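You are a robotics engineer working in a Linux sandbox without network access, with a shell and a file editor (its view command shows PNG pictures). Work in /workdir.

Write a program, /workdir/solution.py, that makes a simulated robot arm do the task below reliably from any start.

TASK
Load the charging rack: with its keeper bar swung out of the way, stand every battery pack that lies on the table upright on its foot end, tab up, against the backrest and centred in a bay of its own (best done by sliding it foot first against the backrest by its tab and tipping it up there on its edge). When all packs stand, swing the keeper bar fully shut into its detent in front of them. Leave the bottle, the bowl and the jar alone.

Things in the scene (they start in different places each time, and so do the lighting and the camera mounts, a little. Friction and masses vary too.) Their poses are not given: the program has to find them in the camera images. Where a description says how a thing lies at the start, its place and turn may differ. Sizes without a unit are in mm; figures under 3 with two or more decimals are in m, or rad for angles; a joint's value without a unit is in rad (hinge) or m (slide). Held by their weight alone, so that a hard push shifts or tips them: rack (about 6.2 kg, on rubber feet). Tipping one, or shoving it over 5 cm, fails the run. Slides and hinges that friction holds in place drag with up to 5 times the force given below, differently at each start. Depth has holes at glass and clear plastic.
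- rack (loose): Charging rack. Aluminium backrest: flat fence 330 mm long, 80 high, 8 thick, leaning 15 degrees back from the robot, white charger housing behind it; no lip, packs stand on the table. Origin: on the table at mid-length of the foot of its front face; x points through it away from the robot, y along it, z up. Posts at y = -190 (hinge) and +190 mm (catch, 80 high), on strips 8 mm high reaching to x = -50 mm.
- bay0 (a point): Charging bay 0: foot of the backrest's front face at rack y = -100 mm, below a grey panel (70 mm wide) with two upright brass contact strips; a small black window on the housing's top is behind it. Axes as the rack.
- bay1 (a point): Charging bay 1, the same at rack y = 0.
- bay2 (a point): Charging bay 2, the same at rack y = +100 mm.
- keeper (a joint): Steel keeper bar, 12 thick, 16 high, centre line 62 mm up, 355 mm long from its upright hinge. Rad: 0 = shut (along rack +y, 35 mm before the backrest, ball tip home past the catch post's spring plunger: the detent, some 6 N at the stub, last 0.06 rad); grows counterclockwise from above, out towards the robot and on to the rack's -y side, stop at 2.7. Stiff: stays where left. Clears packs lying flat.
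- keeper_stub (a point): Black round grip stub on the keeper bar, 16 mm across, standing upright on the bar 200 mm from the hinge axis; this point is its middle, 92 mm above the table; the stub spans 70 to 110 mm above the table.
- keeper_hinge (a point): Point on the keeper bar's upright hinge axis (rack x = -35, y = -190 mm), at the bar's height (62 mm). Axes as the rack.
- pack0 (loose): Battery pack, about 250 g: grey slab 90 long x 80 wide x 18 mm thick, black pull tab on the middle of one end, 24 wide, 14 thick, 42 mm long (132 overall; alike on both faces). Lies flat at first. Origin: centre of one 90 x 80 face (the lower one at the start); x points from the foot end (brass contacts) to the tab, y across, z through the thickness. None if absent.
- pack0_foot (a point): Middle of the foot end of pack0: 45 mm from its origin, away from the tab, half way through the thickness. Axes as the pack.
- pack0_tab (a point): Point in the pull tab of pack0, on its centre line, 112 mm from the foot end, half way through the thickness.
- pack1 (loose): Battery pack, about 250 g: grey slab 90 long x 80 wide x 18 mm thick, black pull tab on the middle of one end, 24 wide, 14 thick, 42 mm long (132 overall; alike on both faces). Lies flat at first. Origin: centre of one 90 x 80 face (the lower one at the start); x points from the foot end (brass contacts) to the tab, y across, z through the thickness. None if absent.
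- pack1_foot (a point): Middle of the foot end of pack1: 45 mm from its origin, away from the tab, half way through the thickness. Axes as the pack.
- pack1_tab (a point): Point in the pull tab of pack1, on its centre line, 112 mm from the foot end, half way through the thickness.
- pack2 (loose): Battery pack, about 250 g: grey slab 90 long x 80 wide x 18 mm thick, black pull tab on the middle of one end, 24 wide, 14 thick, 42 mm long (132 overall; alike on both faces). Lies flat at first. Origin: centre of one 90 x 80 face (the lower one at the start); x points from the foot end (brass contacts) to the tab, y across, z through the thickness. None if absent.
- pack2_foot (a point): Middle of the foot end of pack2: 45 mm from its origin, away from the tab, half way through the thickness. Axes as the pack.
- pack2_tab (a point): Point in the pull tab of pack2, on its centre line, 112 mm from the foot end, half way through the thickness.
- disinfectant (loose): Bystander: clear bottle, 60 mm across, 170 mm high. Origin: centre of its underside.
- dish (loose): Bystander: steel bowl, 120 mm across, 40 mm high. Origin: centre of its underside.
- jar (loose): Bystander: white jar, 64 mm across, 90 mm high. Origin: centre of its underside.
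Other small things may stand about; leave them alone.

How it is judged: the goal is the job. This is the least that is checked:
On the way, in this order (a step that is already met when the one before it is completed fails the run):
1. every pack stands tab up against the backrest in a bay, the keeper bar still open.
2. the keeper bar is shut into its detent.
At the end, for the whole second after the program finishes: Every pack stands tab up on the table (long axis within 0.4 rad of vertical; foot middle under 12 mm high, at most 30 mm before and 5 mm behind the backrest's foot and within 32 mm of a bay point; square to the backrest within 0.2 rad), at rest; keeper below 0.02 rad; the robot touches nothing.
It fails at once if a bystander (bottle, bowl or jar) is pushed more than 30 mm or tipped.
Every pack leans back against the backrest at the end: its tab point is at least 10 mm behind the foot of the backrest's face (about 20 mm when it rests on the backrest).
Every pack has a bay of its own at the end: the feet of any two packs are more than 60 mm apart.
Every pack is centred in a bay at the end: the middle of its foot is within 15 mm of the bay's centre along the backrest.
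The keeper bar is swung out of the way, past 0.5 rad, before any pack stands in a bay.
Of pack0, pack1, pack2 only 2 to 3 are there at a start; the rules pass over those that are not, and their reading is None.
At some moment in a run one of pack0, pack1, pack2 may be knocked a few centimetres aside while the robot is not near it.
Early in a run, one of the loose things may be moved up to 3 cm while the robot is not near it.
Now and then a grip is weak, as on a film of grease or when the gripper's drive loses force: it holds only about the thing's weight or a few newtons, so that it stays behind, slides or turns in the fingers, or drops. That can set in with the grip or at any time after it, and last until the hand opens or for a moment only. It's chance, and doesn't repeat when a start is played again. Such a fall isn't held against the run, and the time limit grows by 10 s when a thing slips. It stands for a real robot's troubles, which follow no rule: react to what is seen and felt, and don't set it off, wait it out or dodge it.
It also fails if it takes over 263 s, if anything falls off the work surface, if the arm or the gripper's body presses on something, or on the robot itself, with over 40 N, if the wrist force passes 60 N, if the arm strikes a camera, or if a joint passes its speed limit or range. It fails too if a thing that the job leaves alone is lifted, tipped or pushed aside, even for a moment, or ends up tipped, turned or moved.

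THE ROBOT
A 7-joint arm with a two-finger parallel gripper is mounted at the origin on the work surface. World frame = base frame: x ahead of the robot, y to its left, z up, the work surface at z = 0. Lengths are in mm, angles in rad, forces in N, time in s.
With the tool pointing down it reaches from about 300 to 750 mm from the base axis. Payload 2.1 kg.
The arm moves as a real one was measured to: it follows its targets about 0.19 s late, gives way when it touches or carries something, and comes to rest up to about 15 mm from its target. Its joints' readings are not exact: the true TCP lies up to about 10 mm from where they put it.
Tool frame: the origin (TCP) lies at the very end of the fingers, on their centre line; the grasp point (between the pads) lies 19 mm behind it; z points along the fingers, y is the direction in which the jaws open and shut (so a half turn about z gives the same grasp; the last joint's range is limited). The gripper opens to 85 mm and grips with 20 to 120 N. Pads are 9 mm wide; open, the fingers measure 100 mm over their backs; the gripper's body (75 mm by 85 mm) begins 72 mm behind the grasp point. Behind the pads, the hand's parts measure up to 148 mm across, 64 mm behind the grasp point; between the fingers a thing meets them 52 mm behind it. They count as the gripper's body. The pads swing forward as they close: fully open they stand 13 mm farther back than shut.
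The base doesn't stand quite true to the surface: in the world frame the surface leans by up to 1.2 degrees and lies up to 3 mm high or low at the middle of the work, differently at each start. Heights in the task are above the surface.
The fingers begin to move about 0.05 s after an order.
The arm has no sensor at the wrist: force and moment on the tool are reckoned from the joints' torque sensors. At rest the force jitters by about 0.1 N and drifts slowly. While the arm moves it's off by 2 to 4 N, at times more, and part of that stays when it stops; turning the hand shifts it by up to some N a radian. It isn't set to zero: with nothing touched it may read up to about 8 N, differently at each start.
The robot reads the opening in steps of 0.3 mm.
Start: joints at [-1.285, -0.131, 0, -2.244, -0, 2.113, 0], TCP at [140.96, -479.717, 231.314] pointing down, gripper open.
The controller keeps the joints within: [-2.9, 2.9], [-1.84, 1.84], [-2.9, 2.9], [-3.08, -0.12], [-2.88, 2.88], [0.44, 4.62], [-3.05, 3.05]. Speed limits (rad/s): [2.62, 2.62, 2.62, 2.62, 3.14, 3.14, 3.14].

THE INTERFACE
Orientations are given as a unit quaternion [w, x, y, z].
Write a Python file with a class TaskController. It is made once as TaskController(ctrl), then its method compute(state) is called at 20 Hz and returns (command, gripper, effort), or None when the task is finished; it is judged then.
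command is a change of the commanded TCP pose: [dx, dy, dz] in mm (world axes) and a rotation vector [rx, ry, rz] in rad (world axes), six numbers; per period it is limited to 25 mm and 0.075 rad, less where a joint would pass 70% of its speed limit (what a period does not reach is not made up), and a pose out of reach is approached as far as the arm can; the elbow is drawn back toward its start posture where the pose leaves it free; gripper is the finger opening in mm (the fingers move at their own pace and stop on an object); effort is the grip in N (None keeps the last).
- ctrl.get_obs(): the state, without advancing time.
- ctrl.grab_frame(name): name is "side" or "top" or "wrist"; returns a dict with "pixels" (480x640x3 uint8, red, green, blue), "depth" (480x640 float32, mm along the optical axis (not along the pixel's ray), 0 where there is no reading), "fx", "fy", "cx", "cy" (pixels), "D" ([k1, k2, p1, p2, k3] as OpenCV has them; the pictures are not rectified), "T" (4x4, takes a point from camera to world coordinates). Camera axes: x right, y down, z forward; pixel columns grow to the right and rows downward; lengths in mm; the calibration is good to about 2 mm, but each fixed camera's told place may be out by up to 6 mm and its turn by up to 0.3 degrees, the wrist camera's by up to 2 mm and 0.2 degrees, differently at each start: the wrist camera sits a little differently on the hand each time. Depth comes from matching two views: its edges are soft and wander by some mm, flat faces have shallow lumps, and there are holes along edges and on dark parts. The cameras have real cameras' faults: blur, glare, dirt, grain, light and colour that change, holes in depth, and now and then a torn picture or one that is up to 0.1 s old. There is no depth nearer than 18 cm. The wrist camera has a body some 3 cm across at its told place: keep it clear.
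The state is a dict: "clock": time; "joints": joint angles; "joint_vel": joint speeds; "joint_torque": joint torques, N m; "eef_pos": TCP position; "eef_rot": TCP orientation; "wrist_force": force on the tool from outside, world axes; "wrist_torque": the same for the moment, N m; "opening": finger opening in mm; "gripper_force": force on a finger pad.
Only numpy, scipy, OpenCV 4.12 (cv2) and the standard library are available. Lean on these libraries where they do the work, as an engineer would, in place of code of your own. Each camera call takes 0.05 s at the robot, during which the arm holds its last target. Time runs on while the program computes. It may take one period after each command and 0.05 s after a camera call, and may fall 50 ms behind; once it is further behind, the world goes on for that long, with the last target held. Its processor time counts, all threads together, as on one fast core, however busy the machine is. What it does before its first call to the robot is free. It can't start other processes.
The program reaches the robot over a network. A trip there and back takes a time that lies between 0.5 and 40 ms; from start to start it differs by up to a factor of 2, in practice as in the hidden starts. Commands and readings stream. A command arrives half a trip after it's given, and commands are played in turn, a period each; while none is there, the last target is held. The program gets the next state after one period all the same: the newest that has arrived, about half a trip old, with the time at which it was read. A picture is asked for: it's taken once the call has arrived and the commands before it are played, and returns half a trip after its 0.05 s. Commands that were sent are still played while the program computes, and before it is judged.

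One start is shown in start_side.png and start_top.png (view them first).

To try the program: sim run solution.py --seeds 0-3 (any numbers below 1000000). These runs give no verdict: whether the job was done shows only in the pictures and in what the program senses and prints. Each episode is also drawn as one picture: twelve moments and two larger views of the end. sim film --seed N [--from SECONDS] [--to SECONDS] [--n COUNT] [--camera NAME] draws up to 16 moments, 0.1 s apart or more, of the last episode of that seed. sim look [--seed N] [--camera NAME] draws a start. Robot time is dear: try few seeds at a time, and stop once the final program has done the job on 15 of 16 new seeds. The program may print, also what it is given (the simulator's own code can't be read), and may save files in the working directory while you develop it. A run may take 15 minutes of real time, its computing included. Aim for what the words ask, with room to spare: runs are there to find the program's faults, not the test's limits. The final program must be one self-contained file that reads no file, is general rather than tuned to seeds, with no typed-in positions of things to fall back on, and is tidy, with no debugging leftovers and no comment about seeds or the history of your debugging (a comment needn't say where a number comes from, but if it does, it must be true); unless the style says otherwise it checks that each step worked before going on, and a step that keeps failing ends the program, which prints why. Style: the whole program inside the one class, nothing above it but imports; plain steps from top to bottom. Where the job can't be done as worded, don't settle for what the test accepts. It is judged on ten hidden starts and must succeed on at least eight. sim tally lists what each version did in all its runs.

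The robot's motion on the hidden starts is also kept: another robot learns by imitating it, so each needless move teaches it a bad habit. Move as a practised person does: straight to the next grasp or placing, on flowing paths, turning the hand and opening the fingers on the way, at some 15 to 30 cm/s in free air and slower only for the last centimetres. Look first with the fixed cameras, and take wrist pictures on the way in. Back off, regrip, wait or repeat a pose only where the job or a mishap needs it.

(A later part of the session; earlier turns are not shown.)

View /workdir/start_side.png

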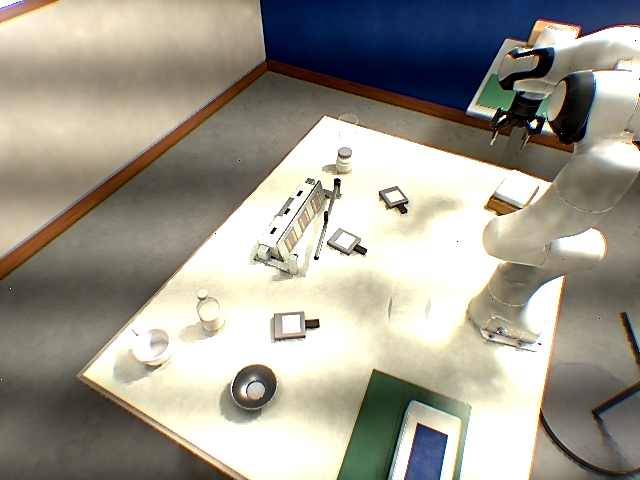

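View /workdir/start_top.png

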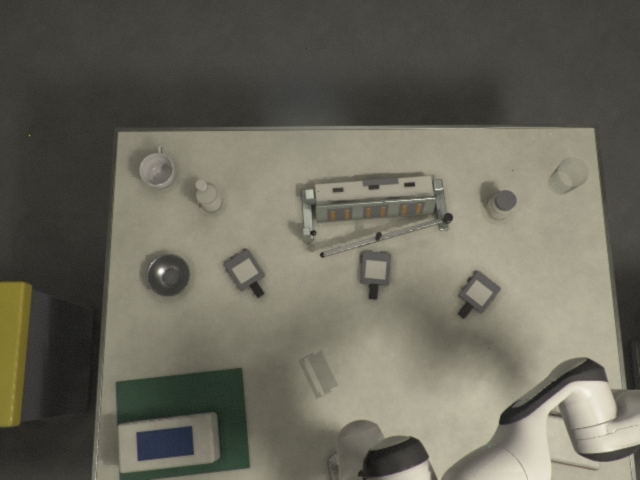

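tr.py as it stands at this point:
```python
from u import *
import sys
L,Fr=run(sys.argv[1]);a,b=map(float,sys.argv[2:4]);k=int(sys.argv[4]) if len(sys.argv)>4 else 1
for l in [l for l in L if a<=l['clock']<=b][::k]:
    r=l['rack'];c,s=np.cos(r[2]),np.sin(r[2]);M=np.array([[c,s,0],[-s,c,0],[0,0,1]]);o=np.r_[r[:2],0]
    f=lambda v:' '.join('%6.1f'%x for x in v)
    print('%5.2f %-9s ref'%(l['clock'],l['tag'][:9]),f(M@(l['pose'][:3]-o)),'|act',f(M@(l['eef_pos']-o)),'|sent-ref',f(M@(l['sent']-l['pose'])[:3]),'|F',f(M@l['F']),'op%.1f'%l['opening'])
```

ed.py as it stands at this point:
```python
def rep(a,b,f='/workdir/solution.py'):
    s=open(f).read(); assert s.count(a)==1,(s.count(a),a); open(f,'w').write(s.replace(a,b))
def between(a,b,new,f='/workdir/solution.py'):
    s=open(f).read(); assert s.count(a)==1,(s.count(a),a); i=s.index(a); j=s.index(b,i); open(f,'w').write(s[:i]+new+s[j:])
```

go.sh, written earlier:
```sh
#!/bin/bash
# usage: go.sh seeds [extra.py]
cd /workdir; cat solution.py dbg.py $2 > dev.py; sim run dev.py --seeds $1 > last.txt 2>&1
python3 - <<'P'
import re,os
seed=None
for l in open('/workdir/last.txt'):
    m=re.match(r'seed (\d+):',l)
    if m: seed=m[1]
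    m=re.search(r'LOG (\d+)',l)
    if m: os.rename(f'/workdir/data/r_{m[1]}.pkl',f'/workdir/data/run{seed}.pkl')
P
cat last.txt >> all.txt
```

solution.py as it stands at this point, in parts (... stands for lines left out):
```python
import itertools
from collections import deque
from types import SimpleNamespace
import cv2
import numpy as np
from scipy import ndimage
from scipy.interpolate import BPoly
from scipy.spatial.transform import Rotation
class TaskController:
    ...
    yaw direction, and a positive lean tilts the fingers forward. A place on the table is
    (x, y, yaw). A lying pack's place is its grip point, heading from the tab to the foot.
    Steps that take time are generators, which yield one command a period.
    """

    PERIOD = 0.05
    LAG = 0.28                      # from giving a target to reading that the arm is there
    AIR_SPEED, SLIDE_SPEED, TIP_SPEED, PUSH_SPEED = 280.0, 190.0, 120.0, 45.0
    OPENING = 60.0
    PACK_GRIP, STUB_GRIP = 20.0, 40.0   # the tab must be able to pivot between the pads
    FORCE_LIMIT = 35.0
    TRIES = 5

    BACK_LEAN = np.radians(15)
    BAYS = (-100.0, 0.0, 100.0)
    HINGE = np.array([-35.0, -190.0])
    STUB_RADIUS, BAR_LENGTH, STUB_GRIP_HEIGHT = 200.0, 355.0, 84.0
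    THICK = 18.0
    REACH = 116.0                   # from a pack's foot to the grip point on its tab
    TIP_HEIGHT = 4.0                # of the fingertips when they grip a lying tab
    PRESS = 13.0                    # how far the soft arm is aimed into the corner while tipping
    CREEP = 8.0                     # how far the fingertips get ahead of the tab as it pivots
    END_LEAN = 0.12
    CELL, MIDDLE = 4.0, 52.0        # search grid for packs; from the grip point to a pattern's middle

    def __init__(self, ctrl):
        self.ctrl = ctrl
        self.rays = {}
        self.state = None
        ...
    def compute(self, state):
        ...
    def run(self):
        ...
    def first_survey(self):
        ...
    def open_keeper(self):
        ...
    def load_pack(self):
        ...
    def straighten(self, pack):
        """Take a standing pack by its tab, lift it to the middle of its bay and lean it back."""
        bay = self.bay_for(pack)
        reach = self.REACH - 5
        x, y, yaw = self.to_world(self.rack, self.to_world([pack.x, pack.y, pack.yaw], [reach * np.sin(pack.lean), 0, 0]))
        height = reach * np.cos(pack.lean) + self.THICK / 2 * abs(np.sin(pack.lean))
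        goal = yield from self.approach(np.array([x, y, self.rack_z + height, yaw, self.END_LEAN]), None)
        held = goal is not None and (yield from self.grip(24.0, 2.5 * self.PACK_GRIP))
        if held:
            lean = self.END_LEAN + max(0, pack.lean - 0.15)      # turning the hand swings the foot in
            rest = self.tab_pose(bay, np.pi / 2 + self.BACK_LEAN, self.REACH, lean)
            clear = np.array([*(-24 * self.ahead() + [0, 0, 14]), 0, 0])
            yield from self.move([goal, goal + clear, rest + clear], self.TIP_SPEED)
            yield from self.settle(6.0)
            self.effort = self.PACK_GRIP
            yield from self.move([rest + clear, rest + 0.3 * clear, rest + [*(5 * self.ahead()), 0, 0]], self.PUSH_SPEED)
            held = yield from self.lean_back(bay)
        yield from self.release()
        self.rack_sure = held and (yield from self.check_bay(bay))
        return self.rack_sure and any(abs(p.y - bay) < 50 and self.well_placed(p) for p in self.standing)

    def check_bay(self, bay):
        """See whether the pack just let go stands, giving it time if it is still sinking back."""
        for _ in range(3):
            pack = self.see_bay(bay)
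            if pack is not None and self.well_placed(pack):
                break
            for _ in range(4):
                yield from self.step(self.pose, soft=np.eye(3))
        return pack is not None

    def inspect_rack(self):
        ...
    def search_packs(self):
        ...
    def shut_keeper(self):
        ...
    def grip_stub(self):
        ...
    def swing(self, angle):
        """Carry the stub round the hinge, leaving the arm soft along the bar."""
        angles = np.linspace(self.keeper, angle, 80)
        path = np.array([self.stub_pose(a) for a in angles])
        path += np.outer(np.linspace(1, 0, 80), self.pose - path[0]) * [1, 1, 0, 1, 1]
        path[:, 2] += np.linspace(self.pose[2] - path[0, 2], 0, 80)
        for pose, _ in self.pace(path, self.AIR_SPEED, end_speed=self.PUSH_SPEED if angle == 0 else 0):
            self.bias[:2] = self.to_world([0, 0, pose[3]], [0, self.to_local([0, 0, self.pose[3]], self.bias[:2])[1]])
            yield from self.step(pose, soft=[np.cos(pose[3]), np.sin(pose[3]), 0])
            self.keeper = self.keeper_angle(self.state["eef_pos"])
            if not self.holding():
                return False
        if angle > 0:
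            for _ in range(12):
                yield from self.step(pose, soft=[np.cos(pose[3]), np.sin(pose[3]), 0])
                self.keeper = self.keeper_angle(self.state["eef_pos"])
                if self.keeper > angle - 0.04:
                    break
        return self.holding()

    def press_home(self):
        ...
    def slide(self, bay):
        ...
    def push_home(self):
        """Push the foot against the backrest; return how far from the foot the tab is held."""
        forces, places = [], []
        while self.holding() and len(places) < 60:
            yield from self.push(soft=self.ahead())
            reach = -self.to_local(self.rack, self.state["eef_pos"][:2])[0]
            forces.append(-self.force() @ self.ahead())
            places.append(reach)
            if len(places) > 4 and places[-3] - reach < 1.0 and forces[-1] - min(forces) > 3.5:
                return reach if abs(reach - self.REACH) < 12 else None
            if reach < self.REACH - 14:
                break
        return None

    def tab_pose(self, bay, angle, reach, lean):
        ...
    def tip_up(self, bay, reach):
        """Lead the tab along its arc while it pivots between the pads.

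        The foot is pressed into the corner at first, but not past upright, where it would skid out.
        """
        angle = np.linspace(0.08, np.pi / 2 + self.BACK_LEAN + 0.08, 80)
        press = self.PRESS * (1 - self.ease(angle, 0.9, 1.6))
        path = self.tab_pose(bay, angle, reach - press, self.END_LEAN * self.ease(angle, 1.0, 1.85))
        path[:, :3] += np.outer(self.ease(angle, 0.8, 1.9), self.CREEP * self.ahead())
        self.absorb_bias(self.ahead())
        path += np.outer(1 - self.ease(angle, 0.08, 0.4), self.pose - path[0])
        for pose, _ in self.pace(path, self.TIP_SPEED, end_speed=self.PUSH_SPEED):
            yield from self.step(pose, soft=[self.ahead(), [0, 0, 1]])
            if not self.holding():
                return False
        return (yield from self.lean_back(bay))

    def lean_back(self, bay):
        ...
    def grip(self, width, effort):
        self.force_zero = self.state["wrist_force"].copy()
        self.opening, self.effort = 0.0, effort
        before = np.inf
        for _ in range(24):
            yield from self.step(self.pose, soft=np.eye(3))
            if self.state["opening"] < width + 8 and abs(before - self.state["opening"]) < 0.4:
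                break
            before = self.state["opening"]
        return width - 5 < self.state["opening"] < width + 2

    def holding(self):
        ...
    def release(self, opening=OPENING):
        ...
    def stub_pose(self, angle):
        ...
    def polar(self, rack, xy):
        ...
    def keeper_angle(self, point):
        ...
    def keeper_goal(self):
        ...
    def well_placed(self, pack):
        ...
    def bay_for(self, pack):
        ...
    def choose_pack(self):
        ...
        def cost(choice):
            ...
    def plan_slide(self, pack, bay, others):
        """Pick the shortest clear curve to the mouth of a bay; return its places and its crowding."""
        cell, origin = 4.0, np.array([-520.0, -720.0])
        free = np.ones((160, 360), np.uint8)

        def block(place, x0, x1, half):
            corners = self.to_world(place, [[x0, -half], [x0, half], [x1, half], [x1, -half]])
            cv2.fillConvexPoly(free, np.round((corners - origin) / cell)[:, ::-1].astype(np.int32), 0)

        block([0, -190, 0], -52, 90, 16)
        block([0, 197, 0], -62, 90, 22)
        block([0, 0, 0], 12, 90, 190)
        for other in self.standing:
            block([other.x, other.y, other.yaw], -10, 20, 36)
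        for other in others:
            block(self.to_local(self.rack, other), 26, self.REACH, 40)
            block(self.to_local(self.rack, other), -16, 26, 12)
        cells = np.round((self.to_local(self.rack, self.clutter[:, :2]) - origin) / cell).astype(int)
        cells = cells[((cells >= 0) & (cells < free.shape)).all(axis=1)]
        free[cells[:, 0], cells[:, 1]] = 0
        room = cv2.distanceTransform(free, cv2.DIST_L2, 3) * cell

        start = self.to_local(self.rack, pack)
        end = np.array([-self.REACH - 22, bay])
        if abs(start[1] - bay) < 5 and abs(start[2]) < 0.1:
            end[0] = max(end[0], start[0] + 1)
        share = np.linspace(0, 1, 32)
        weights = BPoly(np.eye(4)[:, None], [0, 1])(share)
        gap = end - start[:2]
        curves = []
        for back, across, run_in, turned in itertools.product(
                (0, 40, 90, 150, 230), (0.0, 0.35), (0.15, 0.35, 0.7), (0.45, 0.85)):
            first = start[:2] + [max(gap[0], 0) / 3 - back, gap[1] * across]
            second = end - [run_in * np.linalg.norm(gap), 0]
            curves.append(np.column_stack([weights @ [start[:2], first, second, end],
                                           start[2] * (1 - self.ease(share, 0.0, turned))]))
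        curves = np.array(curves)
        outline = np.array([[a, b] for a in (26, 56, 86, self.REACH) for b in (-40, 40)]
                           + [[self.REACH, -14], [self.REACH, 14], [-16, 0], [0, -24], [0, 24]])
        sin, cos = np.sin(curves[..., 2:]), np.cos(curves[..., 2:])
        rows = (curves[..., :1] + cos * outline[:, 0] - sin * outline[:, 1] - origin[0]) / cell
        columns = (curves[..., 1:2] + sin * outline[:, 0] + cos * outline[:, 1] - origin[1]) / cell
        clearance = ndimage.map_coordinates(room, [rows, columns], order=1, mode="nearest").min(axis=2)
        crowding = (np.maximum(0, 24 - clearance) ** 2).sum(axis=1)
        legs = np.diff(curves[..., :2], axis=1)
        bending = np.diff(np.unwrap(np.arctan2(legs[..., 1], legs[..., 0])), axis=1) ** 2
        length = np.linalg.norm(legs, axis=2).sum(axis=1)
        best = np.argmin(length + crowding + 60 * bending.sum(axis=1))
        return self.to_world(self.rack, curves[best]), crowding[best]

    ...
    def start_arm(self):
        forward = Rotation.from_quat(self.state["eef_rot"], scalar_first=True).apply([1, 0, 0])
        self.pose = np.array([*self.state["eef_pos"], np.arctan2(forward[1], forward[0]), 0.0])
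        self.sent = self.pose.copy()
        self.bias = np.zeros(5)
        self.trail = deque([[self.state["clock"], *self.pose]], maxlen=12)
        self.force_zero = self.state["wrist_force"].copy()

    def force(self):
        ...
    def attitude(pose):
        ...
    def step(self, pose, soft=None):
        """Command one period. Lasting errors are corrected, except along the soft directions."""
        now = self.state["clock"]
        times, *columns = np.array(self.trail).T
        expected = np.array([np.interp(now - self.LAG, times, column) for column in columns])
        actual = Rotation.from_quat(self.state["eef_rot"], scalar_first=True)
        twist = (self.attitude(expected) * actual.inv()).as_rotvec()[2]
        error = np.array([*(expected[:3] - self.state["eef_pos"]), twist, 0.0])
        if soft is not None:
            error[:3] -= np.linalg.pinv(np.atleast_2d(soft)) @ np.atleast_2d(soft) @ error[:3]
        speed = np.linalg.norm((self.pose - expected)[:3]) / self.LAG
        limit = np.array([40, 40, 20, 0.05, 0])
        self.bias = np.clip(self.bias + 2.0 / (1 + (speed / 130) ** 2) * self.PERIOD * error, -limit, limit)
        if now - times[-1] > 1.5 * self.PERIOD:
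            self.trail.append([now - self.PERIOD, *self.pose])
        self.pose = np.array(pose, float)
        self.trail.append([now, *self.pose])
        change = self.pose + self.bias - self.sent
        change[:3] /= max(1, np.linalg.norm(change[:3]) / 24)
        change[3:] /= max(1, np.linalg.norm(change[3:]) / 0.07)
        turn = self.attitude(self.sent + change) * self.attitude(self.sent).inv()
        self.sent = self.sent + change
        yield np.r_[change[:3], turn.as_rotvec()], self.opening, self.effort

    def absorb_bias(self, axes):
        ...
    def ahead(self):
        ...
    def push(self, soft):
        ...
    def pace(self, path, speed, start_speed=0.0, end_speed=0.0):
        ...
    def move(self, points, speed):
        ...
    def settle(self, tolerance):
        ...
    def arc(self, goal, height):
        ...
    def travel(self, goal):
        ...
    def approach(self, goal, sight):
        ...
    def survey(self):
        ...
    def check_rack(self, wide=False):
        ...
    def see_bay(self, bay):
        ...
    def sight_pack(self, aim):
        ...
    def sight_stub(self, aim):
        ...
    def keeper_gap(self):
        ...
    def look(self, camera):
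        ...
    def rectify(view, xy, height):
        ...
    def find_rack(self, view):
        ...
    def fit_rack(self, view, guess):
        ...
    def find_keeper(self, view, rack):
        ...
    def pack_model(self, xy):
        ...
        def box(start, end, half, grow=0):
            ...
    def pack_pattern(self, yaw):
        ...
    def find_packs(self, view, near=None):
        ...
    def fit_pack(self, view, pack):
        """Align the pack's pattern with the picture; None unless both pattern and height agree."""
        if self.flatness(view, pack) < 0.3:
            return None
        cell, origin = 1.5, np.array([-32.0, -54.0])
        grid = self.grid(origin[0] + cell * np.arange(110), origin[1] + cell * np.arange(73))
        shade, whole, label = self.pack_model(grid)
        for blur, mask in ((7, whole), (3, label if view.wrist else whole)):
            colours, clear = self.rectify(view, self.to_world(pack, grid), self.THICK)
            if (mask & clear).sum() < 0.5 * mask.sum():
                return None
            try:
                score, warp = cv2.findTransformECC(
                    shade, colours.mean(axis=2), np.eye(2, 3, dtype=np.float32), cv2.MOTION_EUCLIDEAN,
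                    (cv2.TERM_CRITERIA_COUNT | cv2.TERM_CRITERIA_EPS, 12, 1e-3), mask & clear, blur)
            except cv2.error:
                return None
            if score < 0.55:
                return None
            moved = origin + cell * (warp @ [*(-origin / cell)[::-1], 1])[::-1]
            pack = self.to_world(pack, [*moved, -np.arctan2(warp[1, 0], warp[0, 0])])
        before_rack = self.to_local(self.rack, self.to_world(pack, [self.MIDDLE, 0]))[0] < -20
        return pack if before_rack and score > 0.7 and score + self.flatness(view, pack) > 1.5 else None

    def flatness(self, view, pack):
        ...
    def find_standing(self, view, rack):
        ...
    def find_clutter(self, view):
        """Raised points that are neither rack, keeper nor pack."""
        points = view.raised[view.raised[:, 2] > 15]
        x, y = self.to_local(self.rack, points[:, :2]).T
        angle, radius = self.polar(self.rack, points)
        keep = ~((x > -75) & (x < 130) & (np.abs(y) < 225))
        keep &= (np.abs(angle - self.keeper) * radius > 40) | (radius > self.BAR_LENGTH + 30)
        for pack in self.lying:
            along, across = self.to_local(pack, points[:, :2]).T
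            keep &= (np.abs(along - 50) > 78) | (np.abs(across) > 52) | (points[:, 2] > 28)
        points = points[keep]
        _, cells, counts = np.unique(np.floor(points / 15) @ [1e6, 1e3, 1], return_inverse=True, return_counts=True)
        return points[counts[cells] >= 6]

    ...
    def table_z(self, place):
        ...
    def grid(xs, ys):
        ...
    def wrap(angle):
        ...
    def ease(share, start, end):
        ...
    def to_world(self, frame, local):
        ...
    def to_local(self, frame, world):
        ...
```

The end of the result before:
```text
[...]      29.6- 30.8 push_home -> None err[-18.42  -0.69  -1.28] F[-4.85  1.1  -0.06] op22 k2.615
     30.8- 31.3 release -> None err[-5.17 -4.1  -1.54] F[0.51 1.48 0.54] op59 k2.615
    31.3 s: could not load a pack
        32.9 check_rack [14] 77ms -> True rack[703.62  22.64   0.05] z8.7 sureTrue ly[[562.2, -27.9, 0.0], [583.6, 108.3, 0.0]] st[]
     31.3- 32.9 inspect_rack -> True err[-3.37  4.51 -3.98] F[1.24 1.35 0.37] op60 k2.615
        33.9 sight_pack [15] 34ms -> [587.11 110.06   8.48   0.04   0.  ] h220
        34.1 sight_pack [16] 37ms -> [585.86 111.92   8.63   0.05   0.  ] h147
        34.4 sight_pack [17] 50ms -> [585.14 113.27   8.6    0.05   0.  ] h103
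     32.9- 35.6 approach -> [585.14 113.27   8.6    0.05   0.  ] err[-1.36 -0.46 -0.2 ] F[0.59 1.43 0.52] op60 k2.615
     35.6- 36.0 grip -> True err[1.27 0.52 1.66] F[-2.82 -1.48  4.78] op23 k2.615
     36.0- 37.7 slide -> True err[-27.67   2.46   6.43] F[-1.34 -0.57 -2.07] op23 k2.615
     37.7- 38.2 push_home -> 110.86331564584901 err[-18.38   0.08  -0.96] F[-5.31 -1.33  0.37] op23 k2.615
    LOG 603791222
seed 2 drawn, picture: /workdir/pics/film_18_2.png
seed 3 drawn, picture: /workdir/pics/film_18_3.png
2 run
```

```bash
cd /workdir; python3 tr.py 3 10.3 11.5 2;python3 tr.py 3 13.2 16.4 2; sim film --seed 3 --from 10.9 --to 14.5 --n 4 --camera wrist; sim film --seed 3 --from 14.9 --to 16.4 --n 12 --camera wrist
```

View /workdir/pics/part_3_3.png

View /workdir/pics/part_4_3.png

```text
10.34 approach  ref -271.1 -381.0    3.4 |act -278.5 -375.0   15.4 |sent-ref    3.3    0.7   -1.4 |F   -1.3   -1.0   -0.0 op60.0
10.44 approach  ref -271.1 -381.0    3.4 |act -278.6 -374.7    7.0 |sent-ref    4.8   -0.5   -1.3 |F   -2.1    0.1   -0.3 op60.0
10.54 approach  ref -271.1 -381.0    3.4 |act -277.7 -375.3    2.4 |sent-ref    6.1   -1.7   -0.9 |F   -1.0    0.2    0.2 op60.0
10.64 approach  ref -271.1 -381.0    3.4 |act -275.9 -376.7    1.3 |sent-ref    7.2   -2.7   -0.5 |F   -1.1    0.0   -0.2 op60.0
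10.74 approach  ref -271.1 -381.0    3.4 |act -273.3 -378.7    2.2 |sent-ref    7.8   -3.2   -0.2 |F   -0.5   -0.6   -0.6 op60.0
10.84 grip      ref -271.1 -381.0    3.4 |act -271.0 -380.5    3.5 |sent-ref    7.8   -3.2   -0.2 |F   -0.4    0.1    0.3 op60.0
10.94 grip      ref -271.1 -381.0    3.4 |act -269.4 -381.7    4.4 |sent-ref    7.8   -3.2   -0.2 |F   -0.2    0.3    0.4 op52.9
11.04 grip      ref -271.1 -381.0    3.4 |act -268.6 -382.1    4.6 |sent-ref    7.8   -3.2   -0.2 |F   -0.1    0.0    0.2 op37.9
11.14 grip      ref -271.1 -381.0    3.4 |act -268.3 -381.9    4.4 |sent-ref    7.8   -3.2   -0.2 |F   -3.0    0.0    7.1 op23.0
11.24 slide     ref -268.9 -375.8    5.5 |act -268.2 -382.1    4.5 |sent-ref    7.2   -3.0   -0.5 |F   -3.0    2.6    5.4 op22.7
11.34 slide     ref -266.4 -369.7    8.1 |act -268.2 -382.0    4.5 |sent-ref    6.7   -2.8   -0.7 |F   -1.3    1.2    3.5 op22.7
11.44 slide     ref -261.5 -355.4   12.4 |act -268.0 -381.8    4.5 |sent-ref    6.2   -2.6   -0.9 |F   -2.9   -0.3    2.6 op22.7
13.24 slide     ref -141.1 -100.2   20.0 |act -171.5 -101.0   25.5 |sent-ref    2.3    0.9    5.0 |F   -1.1   -0.8   -1.2 op22.7
13.34 push_home ref -135.8 -100.0   20.1 |act -161.4  -98.3   26.5 |sent-ref    2.9    0.4    3.9 |F   -1.5    0.2   -1.7 op22.7
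13.44 push_home ref -131.3 -100.0   20.1 |act -152.6  -97.9   25.9 |sent-ref    2.9   -0.1    2.8 |F   -1.3    0.2   -0.9 op22.7
13.54 push_home ref -126.8 -100.0   20.1 |act -145.2  -98.5   24.5 |sent-ref    2.9   -0.5    2.0 |F   -0.8    0.6   -0.8 op22.7
13.64 push_home ref -122.3 -100.0   20.1 |act -139.3  -99.2   22.6 |sent-ref    2.9   -0.6    1.4 |F   -0.1    0.3   -0.9 op22.7
13.74 push_home ref -117.8 -100.0   20.1 |act -134.5  -99.6   20.8 |sent-ref    2.9   -0.7    1.2 |F   -1.6   -0.3   -0.7 op22.7
13.84 push_home ref -113.3 -100.0   20.1 |act -130.0  -99.5   19.5 |sent-ref    2.9   -0.8    1.3 |F   -1.3   -0.2   -0.5 op22.7
13.94 push_home ref -108.8 -100.0   20.1 |act -125.5  -99.4   18.9 |sent-ref    2.9   -0.9    1.5 |F   -1.5    0.5   -0.6 op22.7
14.04 push_home ref -104.3 -100.0   20.1 |act -121.0  -99.2   18.8 |sent-ref    2.9   -1.1    1.7 |F   -1.5    0.4   -0.9 op22.7
14.14 push_home ref  -99.8 -100.0   20.1 |act -116.5  -99.3   19.0 |sent-ref    2.9   -1.2    2.0 |F   -2.0    0.5   -1.1 op22.7
14.24 push_home ref  -95.3 -100.0   20.1 |act -112.0  -99.4   19.3 |sent-ref    2.9   -1.3    2.1 |F   -1.4    0.3   -1.1 op22.7
14.34 push_home ref  -90.8 -100.0   20.1 |act -109.9  -99.9   19.1 |sent-ref    2.9   -1.3    2.3 |F   -3.3   -0.2   -1.1 op22.7
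14.44 push_home ref  -86.3 -100.0   20.1 |act -108.0 -100.7   18.7 |sent-ref    2.9   -1.3    2.5 |F   -3.7   -0.9   -1.3 op22.7
14.54 tip_up    ref  -80.9 -100.0   21.4 |act -107.6 -101.1   17.9 |sent-ref    0.0   -1.1    2.7 |F   -7.2    0.2   -0.4 op22.7
14.64 tip_up    ref  -81.4 -100.0   27.1 |act -107.6 -101.1   17.1 |sent-ref    0.0   -0.9    2.7 |F   -9.7   -0.2   -0.5 op22.7
14.74 tip_up    ref  -85.0 -100.0   37.7 |act -107.6 -101.2   16.8 |sent-ref    0.0   -0.6    2.7 |F  -10.3    0.4   -0.1 op22.7
14.84 tip_up    ref  -85.9 -100.0   48.2 |act -107.5 -101.3   17.8 |sent-ref   -0.0   -0.4    2.7 |F  -10.4   -0.3   -0.2 op22.7
14.94 tip_up    ref  -81.4 -100.0   59.0 |act -107.2 -101.4   20.1 |sent-ref   -0.0   -0.3    2.7 |F   -9.1    0.0   -1.2 op22.7
15.04 tip_up    ref  -75.2 -100.0   69.0 |act -106.3 -101.6   25.9 |sent-ref   -0.0   -0.0    2.7 |F   -8.9   -0.9   -2.3 op22.7
15.14 tip_up    ref  -67.5 -100.0   77.8 |act -103.6 -101.8   35.7 |sent-ref   -0.0    0.2    2.7 |F   -7.2   -0.8   -0.7 op22.7
15.24 tip_up    ref  -58.4 -100.0   85.2 |act  -99.2 -102.1   48.1 |sent-ref   -0.0    0.4    2.7 |F   -8.3   -0.7    0.4 op22.7
15.34 tip_up    ref  -49.1 -100.0   92.3 |act  -94.0 -102.3   60.5 |sent-ref   -0.0    0.7    2.7 |F   -8.2   -0.9    1.5 op22.7
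15.44 tip_up    ref  -39.7 -100.0   98.7 |act  -87.2 -102.6   72.2 |sent-ref   -0.0    1.1    2.7 |F   -8.0   -2.6    0.5 op22.7
15.54 tip_up    ref  -29.9 -100.0  103.9 |act  -78.1 -102.8   84.1 |sent-ref    0.0    1.4    2.7 |F   -6.7   -1.3    1.5 op22.4
15.64 tip_up    ref  -19.5 -100.0  107.6 |act  -65.6 -103.0   95.8 |sent-ref    0.0    1.8    2.7 |F    0.6   -0.2   -1.4 op22.4
15.74 tip_up    ref   -8.7 -100.0  109.5 |act  -51.5 -101.9  103.2 |sent-ref    0.0    2.1    2.7 |F    1.0   -0.7   -1.7 op22.4
15.84 tip_up    ref    2.4 -100.0  110.0 |act  -40.7 -100.5  106.2 |sent-ref    0.0    2.2    2.7 |F   -0.0   -0.9   -1.6 op22.4
15.94 tip_up    ref   13.6 -100.0  110.0 |act  -31.5  -99.9  107.4 |sent-ref    0.0    2.2    2.7 |F   -2.0   -0.9    1.3 op22.4
16.04 tip_up    ref   23.0 -100.0  109.1 |act  -21.8 -100.4  109.0 |sent-ref    0.0    2.3    2.7 |F   -1.9   -0.9   -2.5 op22.4
16.14 tip_up    ref   30.5 -100.0  107.9 |act  -12.2 -100.7  109.4 |sent-ref    0.0    2.4    2.7 |F   -2.7   -1.0   -1.2 op22.4
16.24 tip_up    ref   36.2 -100.0  106.6 |act   -2.6 -101.0  109.3 |sent-ref    0.0    2.5    2.7 |F   -0.5   -0.1    2.0 op19.6
16.34 release   ref   23.8  -98.9  107.9 |act    9.3 -101.1  110.6 |sent-ref    0.0    0.0    2.7 |F    0.2   -0.9    0.2 op0.3
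picture: /workdir/pics/part_3_3.png
picture: /workdir/pics/part_4_3.png
```

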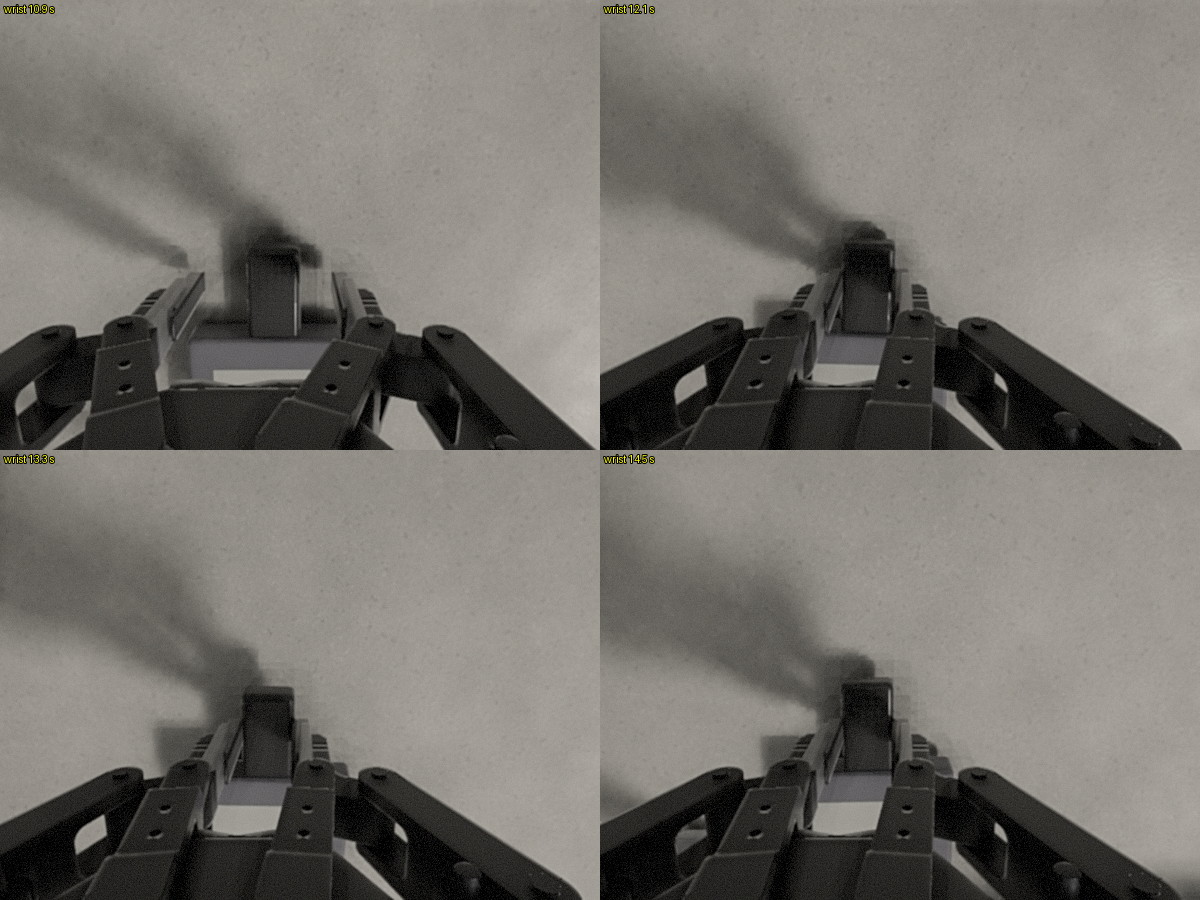

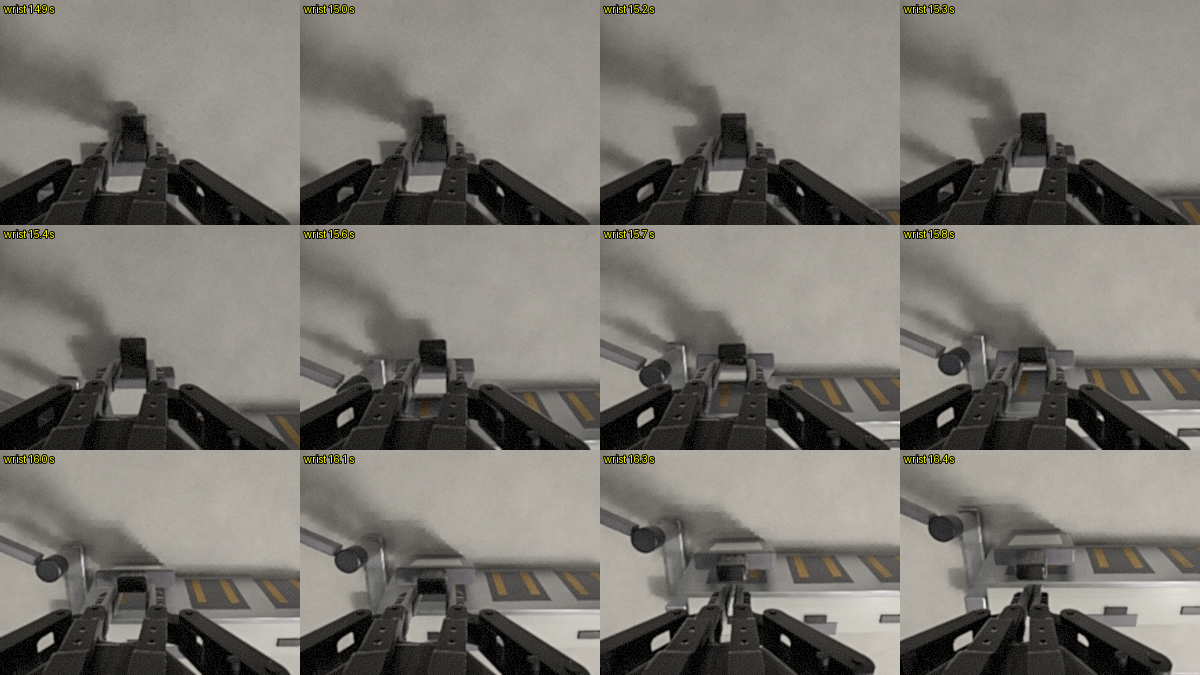

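```bash
cd /workdir; python3 - <<'E'
from ed import *
between("        now = self.state[\"clock\"]\n        times","        change = self.pose + self.bias",'''        now = self.state["clock"]
        times, *columns = np.array(self.trail).T
        due, due_bias = np.split(np.array([np.interp(now - self.LAG, times, column) for column in columns]), 2)
        actual = Rotation.from_quat(self.state["eef_rot"], scalar_first=True)
        twist = (self.attitude(due) * actual.inv()).as_rotvec()[2]
        error = np.array([*(due[:3] - self.state["eef_pos"]), twist, 0.0]) - (self.bias - due_bias)
        velocity = (self.pose - due) * [1, 1, 1, 200, 0] / self.LAG
        unsure = velocity / np.hypot(np.linalg.norm(velocity), 90)     # errors of timing lie along the way
        error[:3] -= unsure[:3] * (unsure[:3] @ error[:3])
        if soft is not None:
            error[:3] -= np.linalg.pinv(np.atleast_2d(soft)) @ np.atleast_2d(soft) @ error[:3]
        if now - times[-1] > 1.5 * self.PERIOD:
            self.trail.append([now - self.PERIOD, *self.pose, *self.bias])
        limit = np.array([40, 40, 20, 0.05, 0])
        self.bias = np.clip(self.bias + self.GAIN * self.PERIOD * error, -limit, limit)
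        self.pose = np.array(pose, float)
        self.trail.append([now, *self.pose, *self.bias])
''')
rep("velocity = (self.pose - due) * [1, 1, 1, 200, 0] / self.LAG","velocity = (self.pose - due)[:3] / self.LAG")
rep("error[:3] -= unsure[:3] * (unsure[:3] @ error[:3])","error[:3] -= unsure * (unsure @ error[:3])")
rep("deque([[self.state[\"clock\"], *self.pose]], maxlen=12)","deque([[self.state[\"clock\"], *self.pose, *self.bias]], maxlen=12)")
rep("    AIR_SPEED,","    GAIN = 4.0                      # 1/s, of the correction for the arm's sag and friction\n    AIR_SPEED,")
rep("REACH = 116.0 ","REACH = 123.0 ")
rep("TIP_HEIGHT = 4.0","TIP_HEIGHT = 1.5")
rep("PRESS = 13.0 ","PRESS = 6.0  ")
rep("END_LEAN = 0.12","END_LEAN = 0.0")
rep("CREEP = 8.0","CREEP = 5.0")
rep("4.0, 52.0  ","4.0, 59.0  ")
rep("120.0, 45.0","120.0, 40.0")
rep("places[-3] - reach < 1.0 and forces[-1] - min(forces) > 3.5","places[-3] - reach < 1.5 and forces[-1] - min(forces) > 2.5")
rep("self.ease(angle, 0.08, 0.4), self.pose","self.ease(angle, 0.08, 0.25), self.pose")
rep("""            yield from self.step(self.pose, soft=np.eye(3))
            if self.state["opening"] < width + 8 and""","""            yield from self.step(self.pose, soft=np.eye(3) if before < width + 15 else None)
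            if self.state["opening"] < width + 8 and""")
rep("origin = 1.5, np.array([-32.0, -54.0])","origin = 1.5, np.array([self.REACH - 148, -54.0])")
rep("block(self.to_local(self.rack, other), 26, self.REACH, 40)","block(self.to_local(self.rack, other), self.REACH - 90, self.REACH, 40)")
rep("block(self.to_local(self.rack, other), -16, 26, 12)","block(self.to_local(self.rack, other), self.REACH - 132, self.REACH - 90, 12)")
rep("[[a, b] for a in (26, 56, 86, self.REACH) for b in (-40, 40)]","[[self.REACH - a, b] for a in (0, 30, 60, 90) for b in (-40, 40)]")
rep("np.abs(along - 50) > 78","np.abs(along - self.REACH + 66) > 78")
rep("        reach = self.REACH - 5\n","        reach = 108.0\n")
rep("self.BACK_LEAN, self.REACH, lean)","self.BACK_LEAN, reach + 5, lean)")
E
echo "TaskController.TMAX=36" > short.py; ./go.sh 2-3 short.py; grep -v sight last.txt
```

```text
seed 2: ran (37.48 s, 0.23 s of it while the program computed)
  peaks (forces smoothed over 0.04 s; joint_speed as a share of its limit): {'wrist_N': 6.46, 'joint_speed': 0.46}
  printed:
         0.0 first_survey [0] 264ms -> None rack[678.85 -79.49  -0.13] z0.2 sureFalse ly[[398.6, -207.7, -0.5], [409.3, 372.8, 0.3], [456.6, 56.4, -0.4]] st[]
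      0.0-  4.7 approach -> [542.81 -86.8   84.03  -1.16   0.  ] err[ 2.55 -1.62 -2.62] F[ 1.68 -0.43  1.86] op60 k0.513
      4.7-  5.2 grip -> True err[ 0.5  -0.54  0.22] F[ 0.07 -0.4  -3.52] op14 k0.513
      5.2-  7.4 swing -> True err[-7.98  5.82  0.41] F[-5.16  4.95 -1.6 ] op14 k1.941
      7.4-  7.9 release -> None err[-3.3   0.57  0.15] F[-2.98  1.7  -2.31] op59 k1.941
         7.9 survey [4] 134ms -> None rack[677.76 -86.43  -0.1 ] z2.9 sureTrue ly[[409.2, 366.0, 0.3], [456.2, 49.7, -0.4], [398.6, -207.7, -0.5]] st[]
      7.9- 11.6 approach -> [ 397.03 -216.83   -0.87   -0.43    0.  ] err[ 2.29 -1.09 -0.73] F[-1.43  0.21 -2.29] op60 k1.941
     11.6- 12.0 grip -> True err[ 2.2  -1.49 -0.41] F[ 1.6  -0.49 -0.69] op23 k1.941
     12.0- 13.3 slide -> True err[-18.    -2.12  -0.98] F[-0.99  1.25 -1.  ] op23 k1.941
     13.3- 14.2 push_home -> 122.12393694044526 err[-13.15   0.4   -0.96] F[-3.95  1.39 -0.41] op23 k1.941
        16.4 check_rack [8] 20ms -> True rack[674.71 -88.14  -0.1 ] z0.3 sureTrue ly[[409.2, 366.0, 0.3], [456.2, 49.7, -0.4]] st[[-9.39, -98.0, -0.0, 0.25]]
     14.2- 16.4 tip_up -> True err[-10.97   1.77  -3.25] F[-1.13  1.68 -1.51] op23 k1.941
     16.4- 16.9 release -> None err[-3.51 -3.01 -1.59] F[-0.97  0.29  0.38] op60 k1.941
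        16.9 check_rack [9] 27ms -> True rack[674.47 -88.11  -0.1 ] z0.1 sureTrue ly[[409.2, 366.0, 0.3], [456.2, 49.7, -0.4]] st[[-9.82, -98.0, -0.0, 0.27]]
     16.9- 20.1 approach -> [458.46  51.94   2.89  -0.41   0.  ] err[-0.49  1.43 -1.59] F[-0.53  0.49 -0.67] op60 k1.941
     20.1- 20.5 grip -> True err[ 2.78  1.3  -0.07] F[-0.59 -0.29  0.72] op23 k1.941
     20.5- 21.8 slide -> True err[-16.67   2.52   1.47] F[-0.07 -0.39 -1.34] op23 k1.941
     21.8- 22.9 push_home -> 115.64445235242374 err[-12.64   0.65  -0.75] F[-4.36  0.02  0.91] op23 k1.941
        25.0 check_rack [13] 22ms -> True rack[677.35 -86.89  -0.1 ] z2.0 sureTrue ly[[409.2, 366.0, 0.3]] st[[-9.82, -98.0, -0.0, 0.27], [-8.31, 0.0, 0.01, 0.2]]
        25.6 check_rack [14] 30ms -> True rack[677.6  -86.92  -0.1 ] z1.9 sureTrue ly[[409.2, 366.0, 0.3]] st[[-9.82, -98.0, -0.0, 0.27], [-9.79, -2.0, 0.01, 0.27]]
     22.9- 25.6 tip_up -> True err[-10.32   1.58  -2.95] F[-3.95 -0.    1.4 ] op23 k1.941
     25.6- 26.1 release -> None err[-5.7  -3.26  0.28] F[ 0.52 -0.12  1.25] op59 k1.941
        26.1 check_rack [15] 26ms -> True rack[677.1  -86.87  -0.11] z1.7 sureTrue ly[[409.2, 366.0, 0.3]] st[[-9.82, -98.0, -0.0, 0.27], [-8.92, -2.0, 0.0, 0.26]]
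     26.1- 29.7 approach -> [411.44 375.63   7.75   0.32   0.  ] err[-0.79 -1.03  1.21] F[-0.47  0.21  1.17] op60 k1.941
     29.7- 30.1 grip -> True err[2.92 3.19 0.03] F[-2.82 -1.6   4.96] op23 k1.941
     30.1- 32.7 slide -> True err[-18.17   3.78   4.63] F[-0.46  0.73 -0.75] op23 k1.941
     32.7- 33.8 push_home -> 114.97104117480639 err[-13.89   1.54  -0.82] F[-4.41 -0.11  1.5 ] op23 k1.941
        35.9 check_rack [19] 25ms -> True rack[664.48 -85.53  -0.06] z2.9 sureTrue ly[] st[[-9.82, -98.0, -0.0, 0.27], [-8.92, -2.0, 0.0, 0.26]]
    LOG 197951169
seed 3: ran (37.43 s, 0.18 s of it while the program computed)
  peaks (forces smoothed over 0.04 s; joint_speed as a share of its limit): {'wrist_N': 8.02, 'joint_speed': 0.46}
  printed:
         0.0 first_survey [0] 222ms -> None rack[698.6   22.36   0.03] z-1.8 sureFalse ly[[436.6, -363.6, -0.0], [410.3, 275.7, 0.9]] st[]
      0.0-  4.8 approach -> [522.87 -32.33  85.76  -0.74   0.  ] err[ 3.69 -2.19 -1.1 ] F[-1.84  0.5  -0.97] op60 k0.788
      4.8-  5.3 grip -> True err[ 0.67 -0.66  0.17] F[ 1.37 -0.31 -1.28] op14 k0.788
      5.3-  7.9 swing -> True err[-6.62  0.09 -1.89] F[-1.8  -1.76 -3.72] op14 k2.620
      7.9-  8.4 release -> None err[ 0.18 -1.58  0.59] F[-0.08 -2.06 -0.49] op59 k2.620
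         8.4 survey [4] 141ms -> None rack[699.76  22.36   0.05] z6.9 sureTrue ly[[411.9, 275.3, 0.9], [436.6, -363.6, -0.0]] st[]
      8.4- 11.6 approach -> [ 438.26 -368.49    0.62    0.04    0.  ] err[-0.3   0.57 -1.18] F[-0.28 -0.54 -0.8 ] op60 k2.620
     11.6- 12.0 grip -> True err[ 2.57 -0.89  0.65] F[-1.74  1.3   3.78] op23 k2.620
     12.0- 14.2 slide -> True err[-20.81  -0.87   6.8 ] F[-0.48  0.6  -1.09] op23 k2.620
     14.2- 15.1 push_home -> 120.86676427802817 err[-13.84  -0.98   0.12] F[-4.81 -1.83  0.66] op23 k2.620
        17.4 check_rack [8] 15ms -> True rack[699.66  19.35   0.05] z5.2 sureTrue ly[[411.9, 275.3, 0.9]] st[[-8.94, -96.0, 0.0, 0.24]]
     15.1- 17.4 tip_up -> True err[-9.42 -0.27 -2.08] F[-0.19  0.81  1.81] op23 k2.620
     17.4- 17.8 release -> None err[-4.45 -1.87 -1.45] F[0.74 0.68 0.96] op59 k2.620
        17.8 check_rack [9] 18ms -> True rack[699.58  19.35   0.05] z5.1 sureTrue ly[[411.9, 275.3, 0.9]] st[[-8.95, -96.0, -0.0, 0.24]]
     17.8- 21.4 approach -> [418.4  281.5    2.96   0.91   0.  ] err[-1.3  -0.87 -0.83] F[ 1.46 -2.07  0.7 ] op60 k2.620
     21.4- 21.8 grip -> True err[ 2.34  1.46 -1.6 ] F[-2.9  -0.5   4.49] op23 k2.620
     21.8- 24.2 slide -> True err[-19.27  -0.93   3.69] F[-2.46  1.53 -0.52] op23 k2.620
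     24.2- 25.3 push_home -> 113.45574429960033 err[-12.49   0.39  -0.5 ] F[-5.04  2.63  0.51] op23 k2.620
        27.4 check_rack [13] 24ms -> True rack[705.7   22.67   0.04] z8.9 sureTrue ly[] st[[-8.95, -96.0, -0.0, 0.24], [-8.21, 96.0, 0.01, 0.16]]
        28.1 check_rack [14] 19ms -> True rack[705.71  22.67   0.04] z8.7 sureTrue ly[] st[[-8.95, -96.0, -0.0, 0.24], [-10.54, 96.0, 0.01, 0.26]]
     25.3- 28.1 tip_up -> True err[-10.83  -0.97   0.45] F[-5.29 -0.79  2.06] op23 k2.620
     28.1- 28.6 release -> None err[-7.39 -2.06 -0.93] F[-0.45  1.1  -0.4 ] op59 k2.620
        28.6 check_rack [15] 17ms -> True rack[705.76  21.67   0.04] z8.7 sureTrue ly[] st[[-8.95, -96.0, -0.0, 0.24], [-11.23, 96.0, 0.01, 0.26]]
     28.6- 32.2 approach -> [ 585.03 -355.09   87.33    1.1     0.  ] err[ 0.05 -0.2   1.26] F[-0.53  1.79 -0.77] op60 k2.631
     32.2- 32.7 grip -> True err[ 0.41 -1.78 -0.91] F[-6.    1.55  2.32] op14 k2.631
        32.7 survey [19] 180ms -> None rack[705.76  21.67   0.04] z8.7 sureFalse ly[[550.4, -20.5, -0.0]] st[[-8.95, -96.0, -0.0, 0.24], [-11.23, 96.0, 0.01, 0.26]]
     32.7- 33.2 release -> None err[-7.5   0.98 -0.79] F[-0.81 -0.54  0.96] op59 k2.631
    33.2 s: could not shut the keeper
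        35.9 check_rack [20] 83ms -> True rack[704.11  20.6    0.05] z8.3 sureTrue ly[[555.3, -24.1, 0.0]] st[[-10.73, 96.0, -0.01, 0.26]]
     33.2- 35.9 inspect_rack -> True err[-5.63 -1.93  4.72] F[ 0.75 -0.28  1.2 ] op60 k2.631
    LOG 197960719
seed 2 drawn, picture: /workdir/pics/film_20_2.png
seed 3 drawn, picture: /workdir/pics/film_20_3.png
2 run
```

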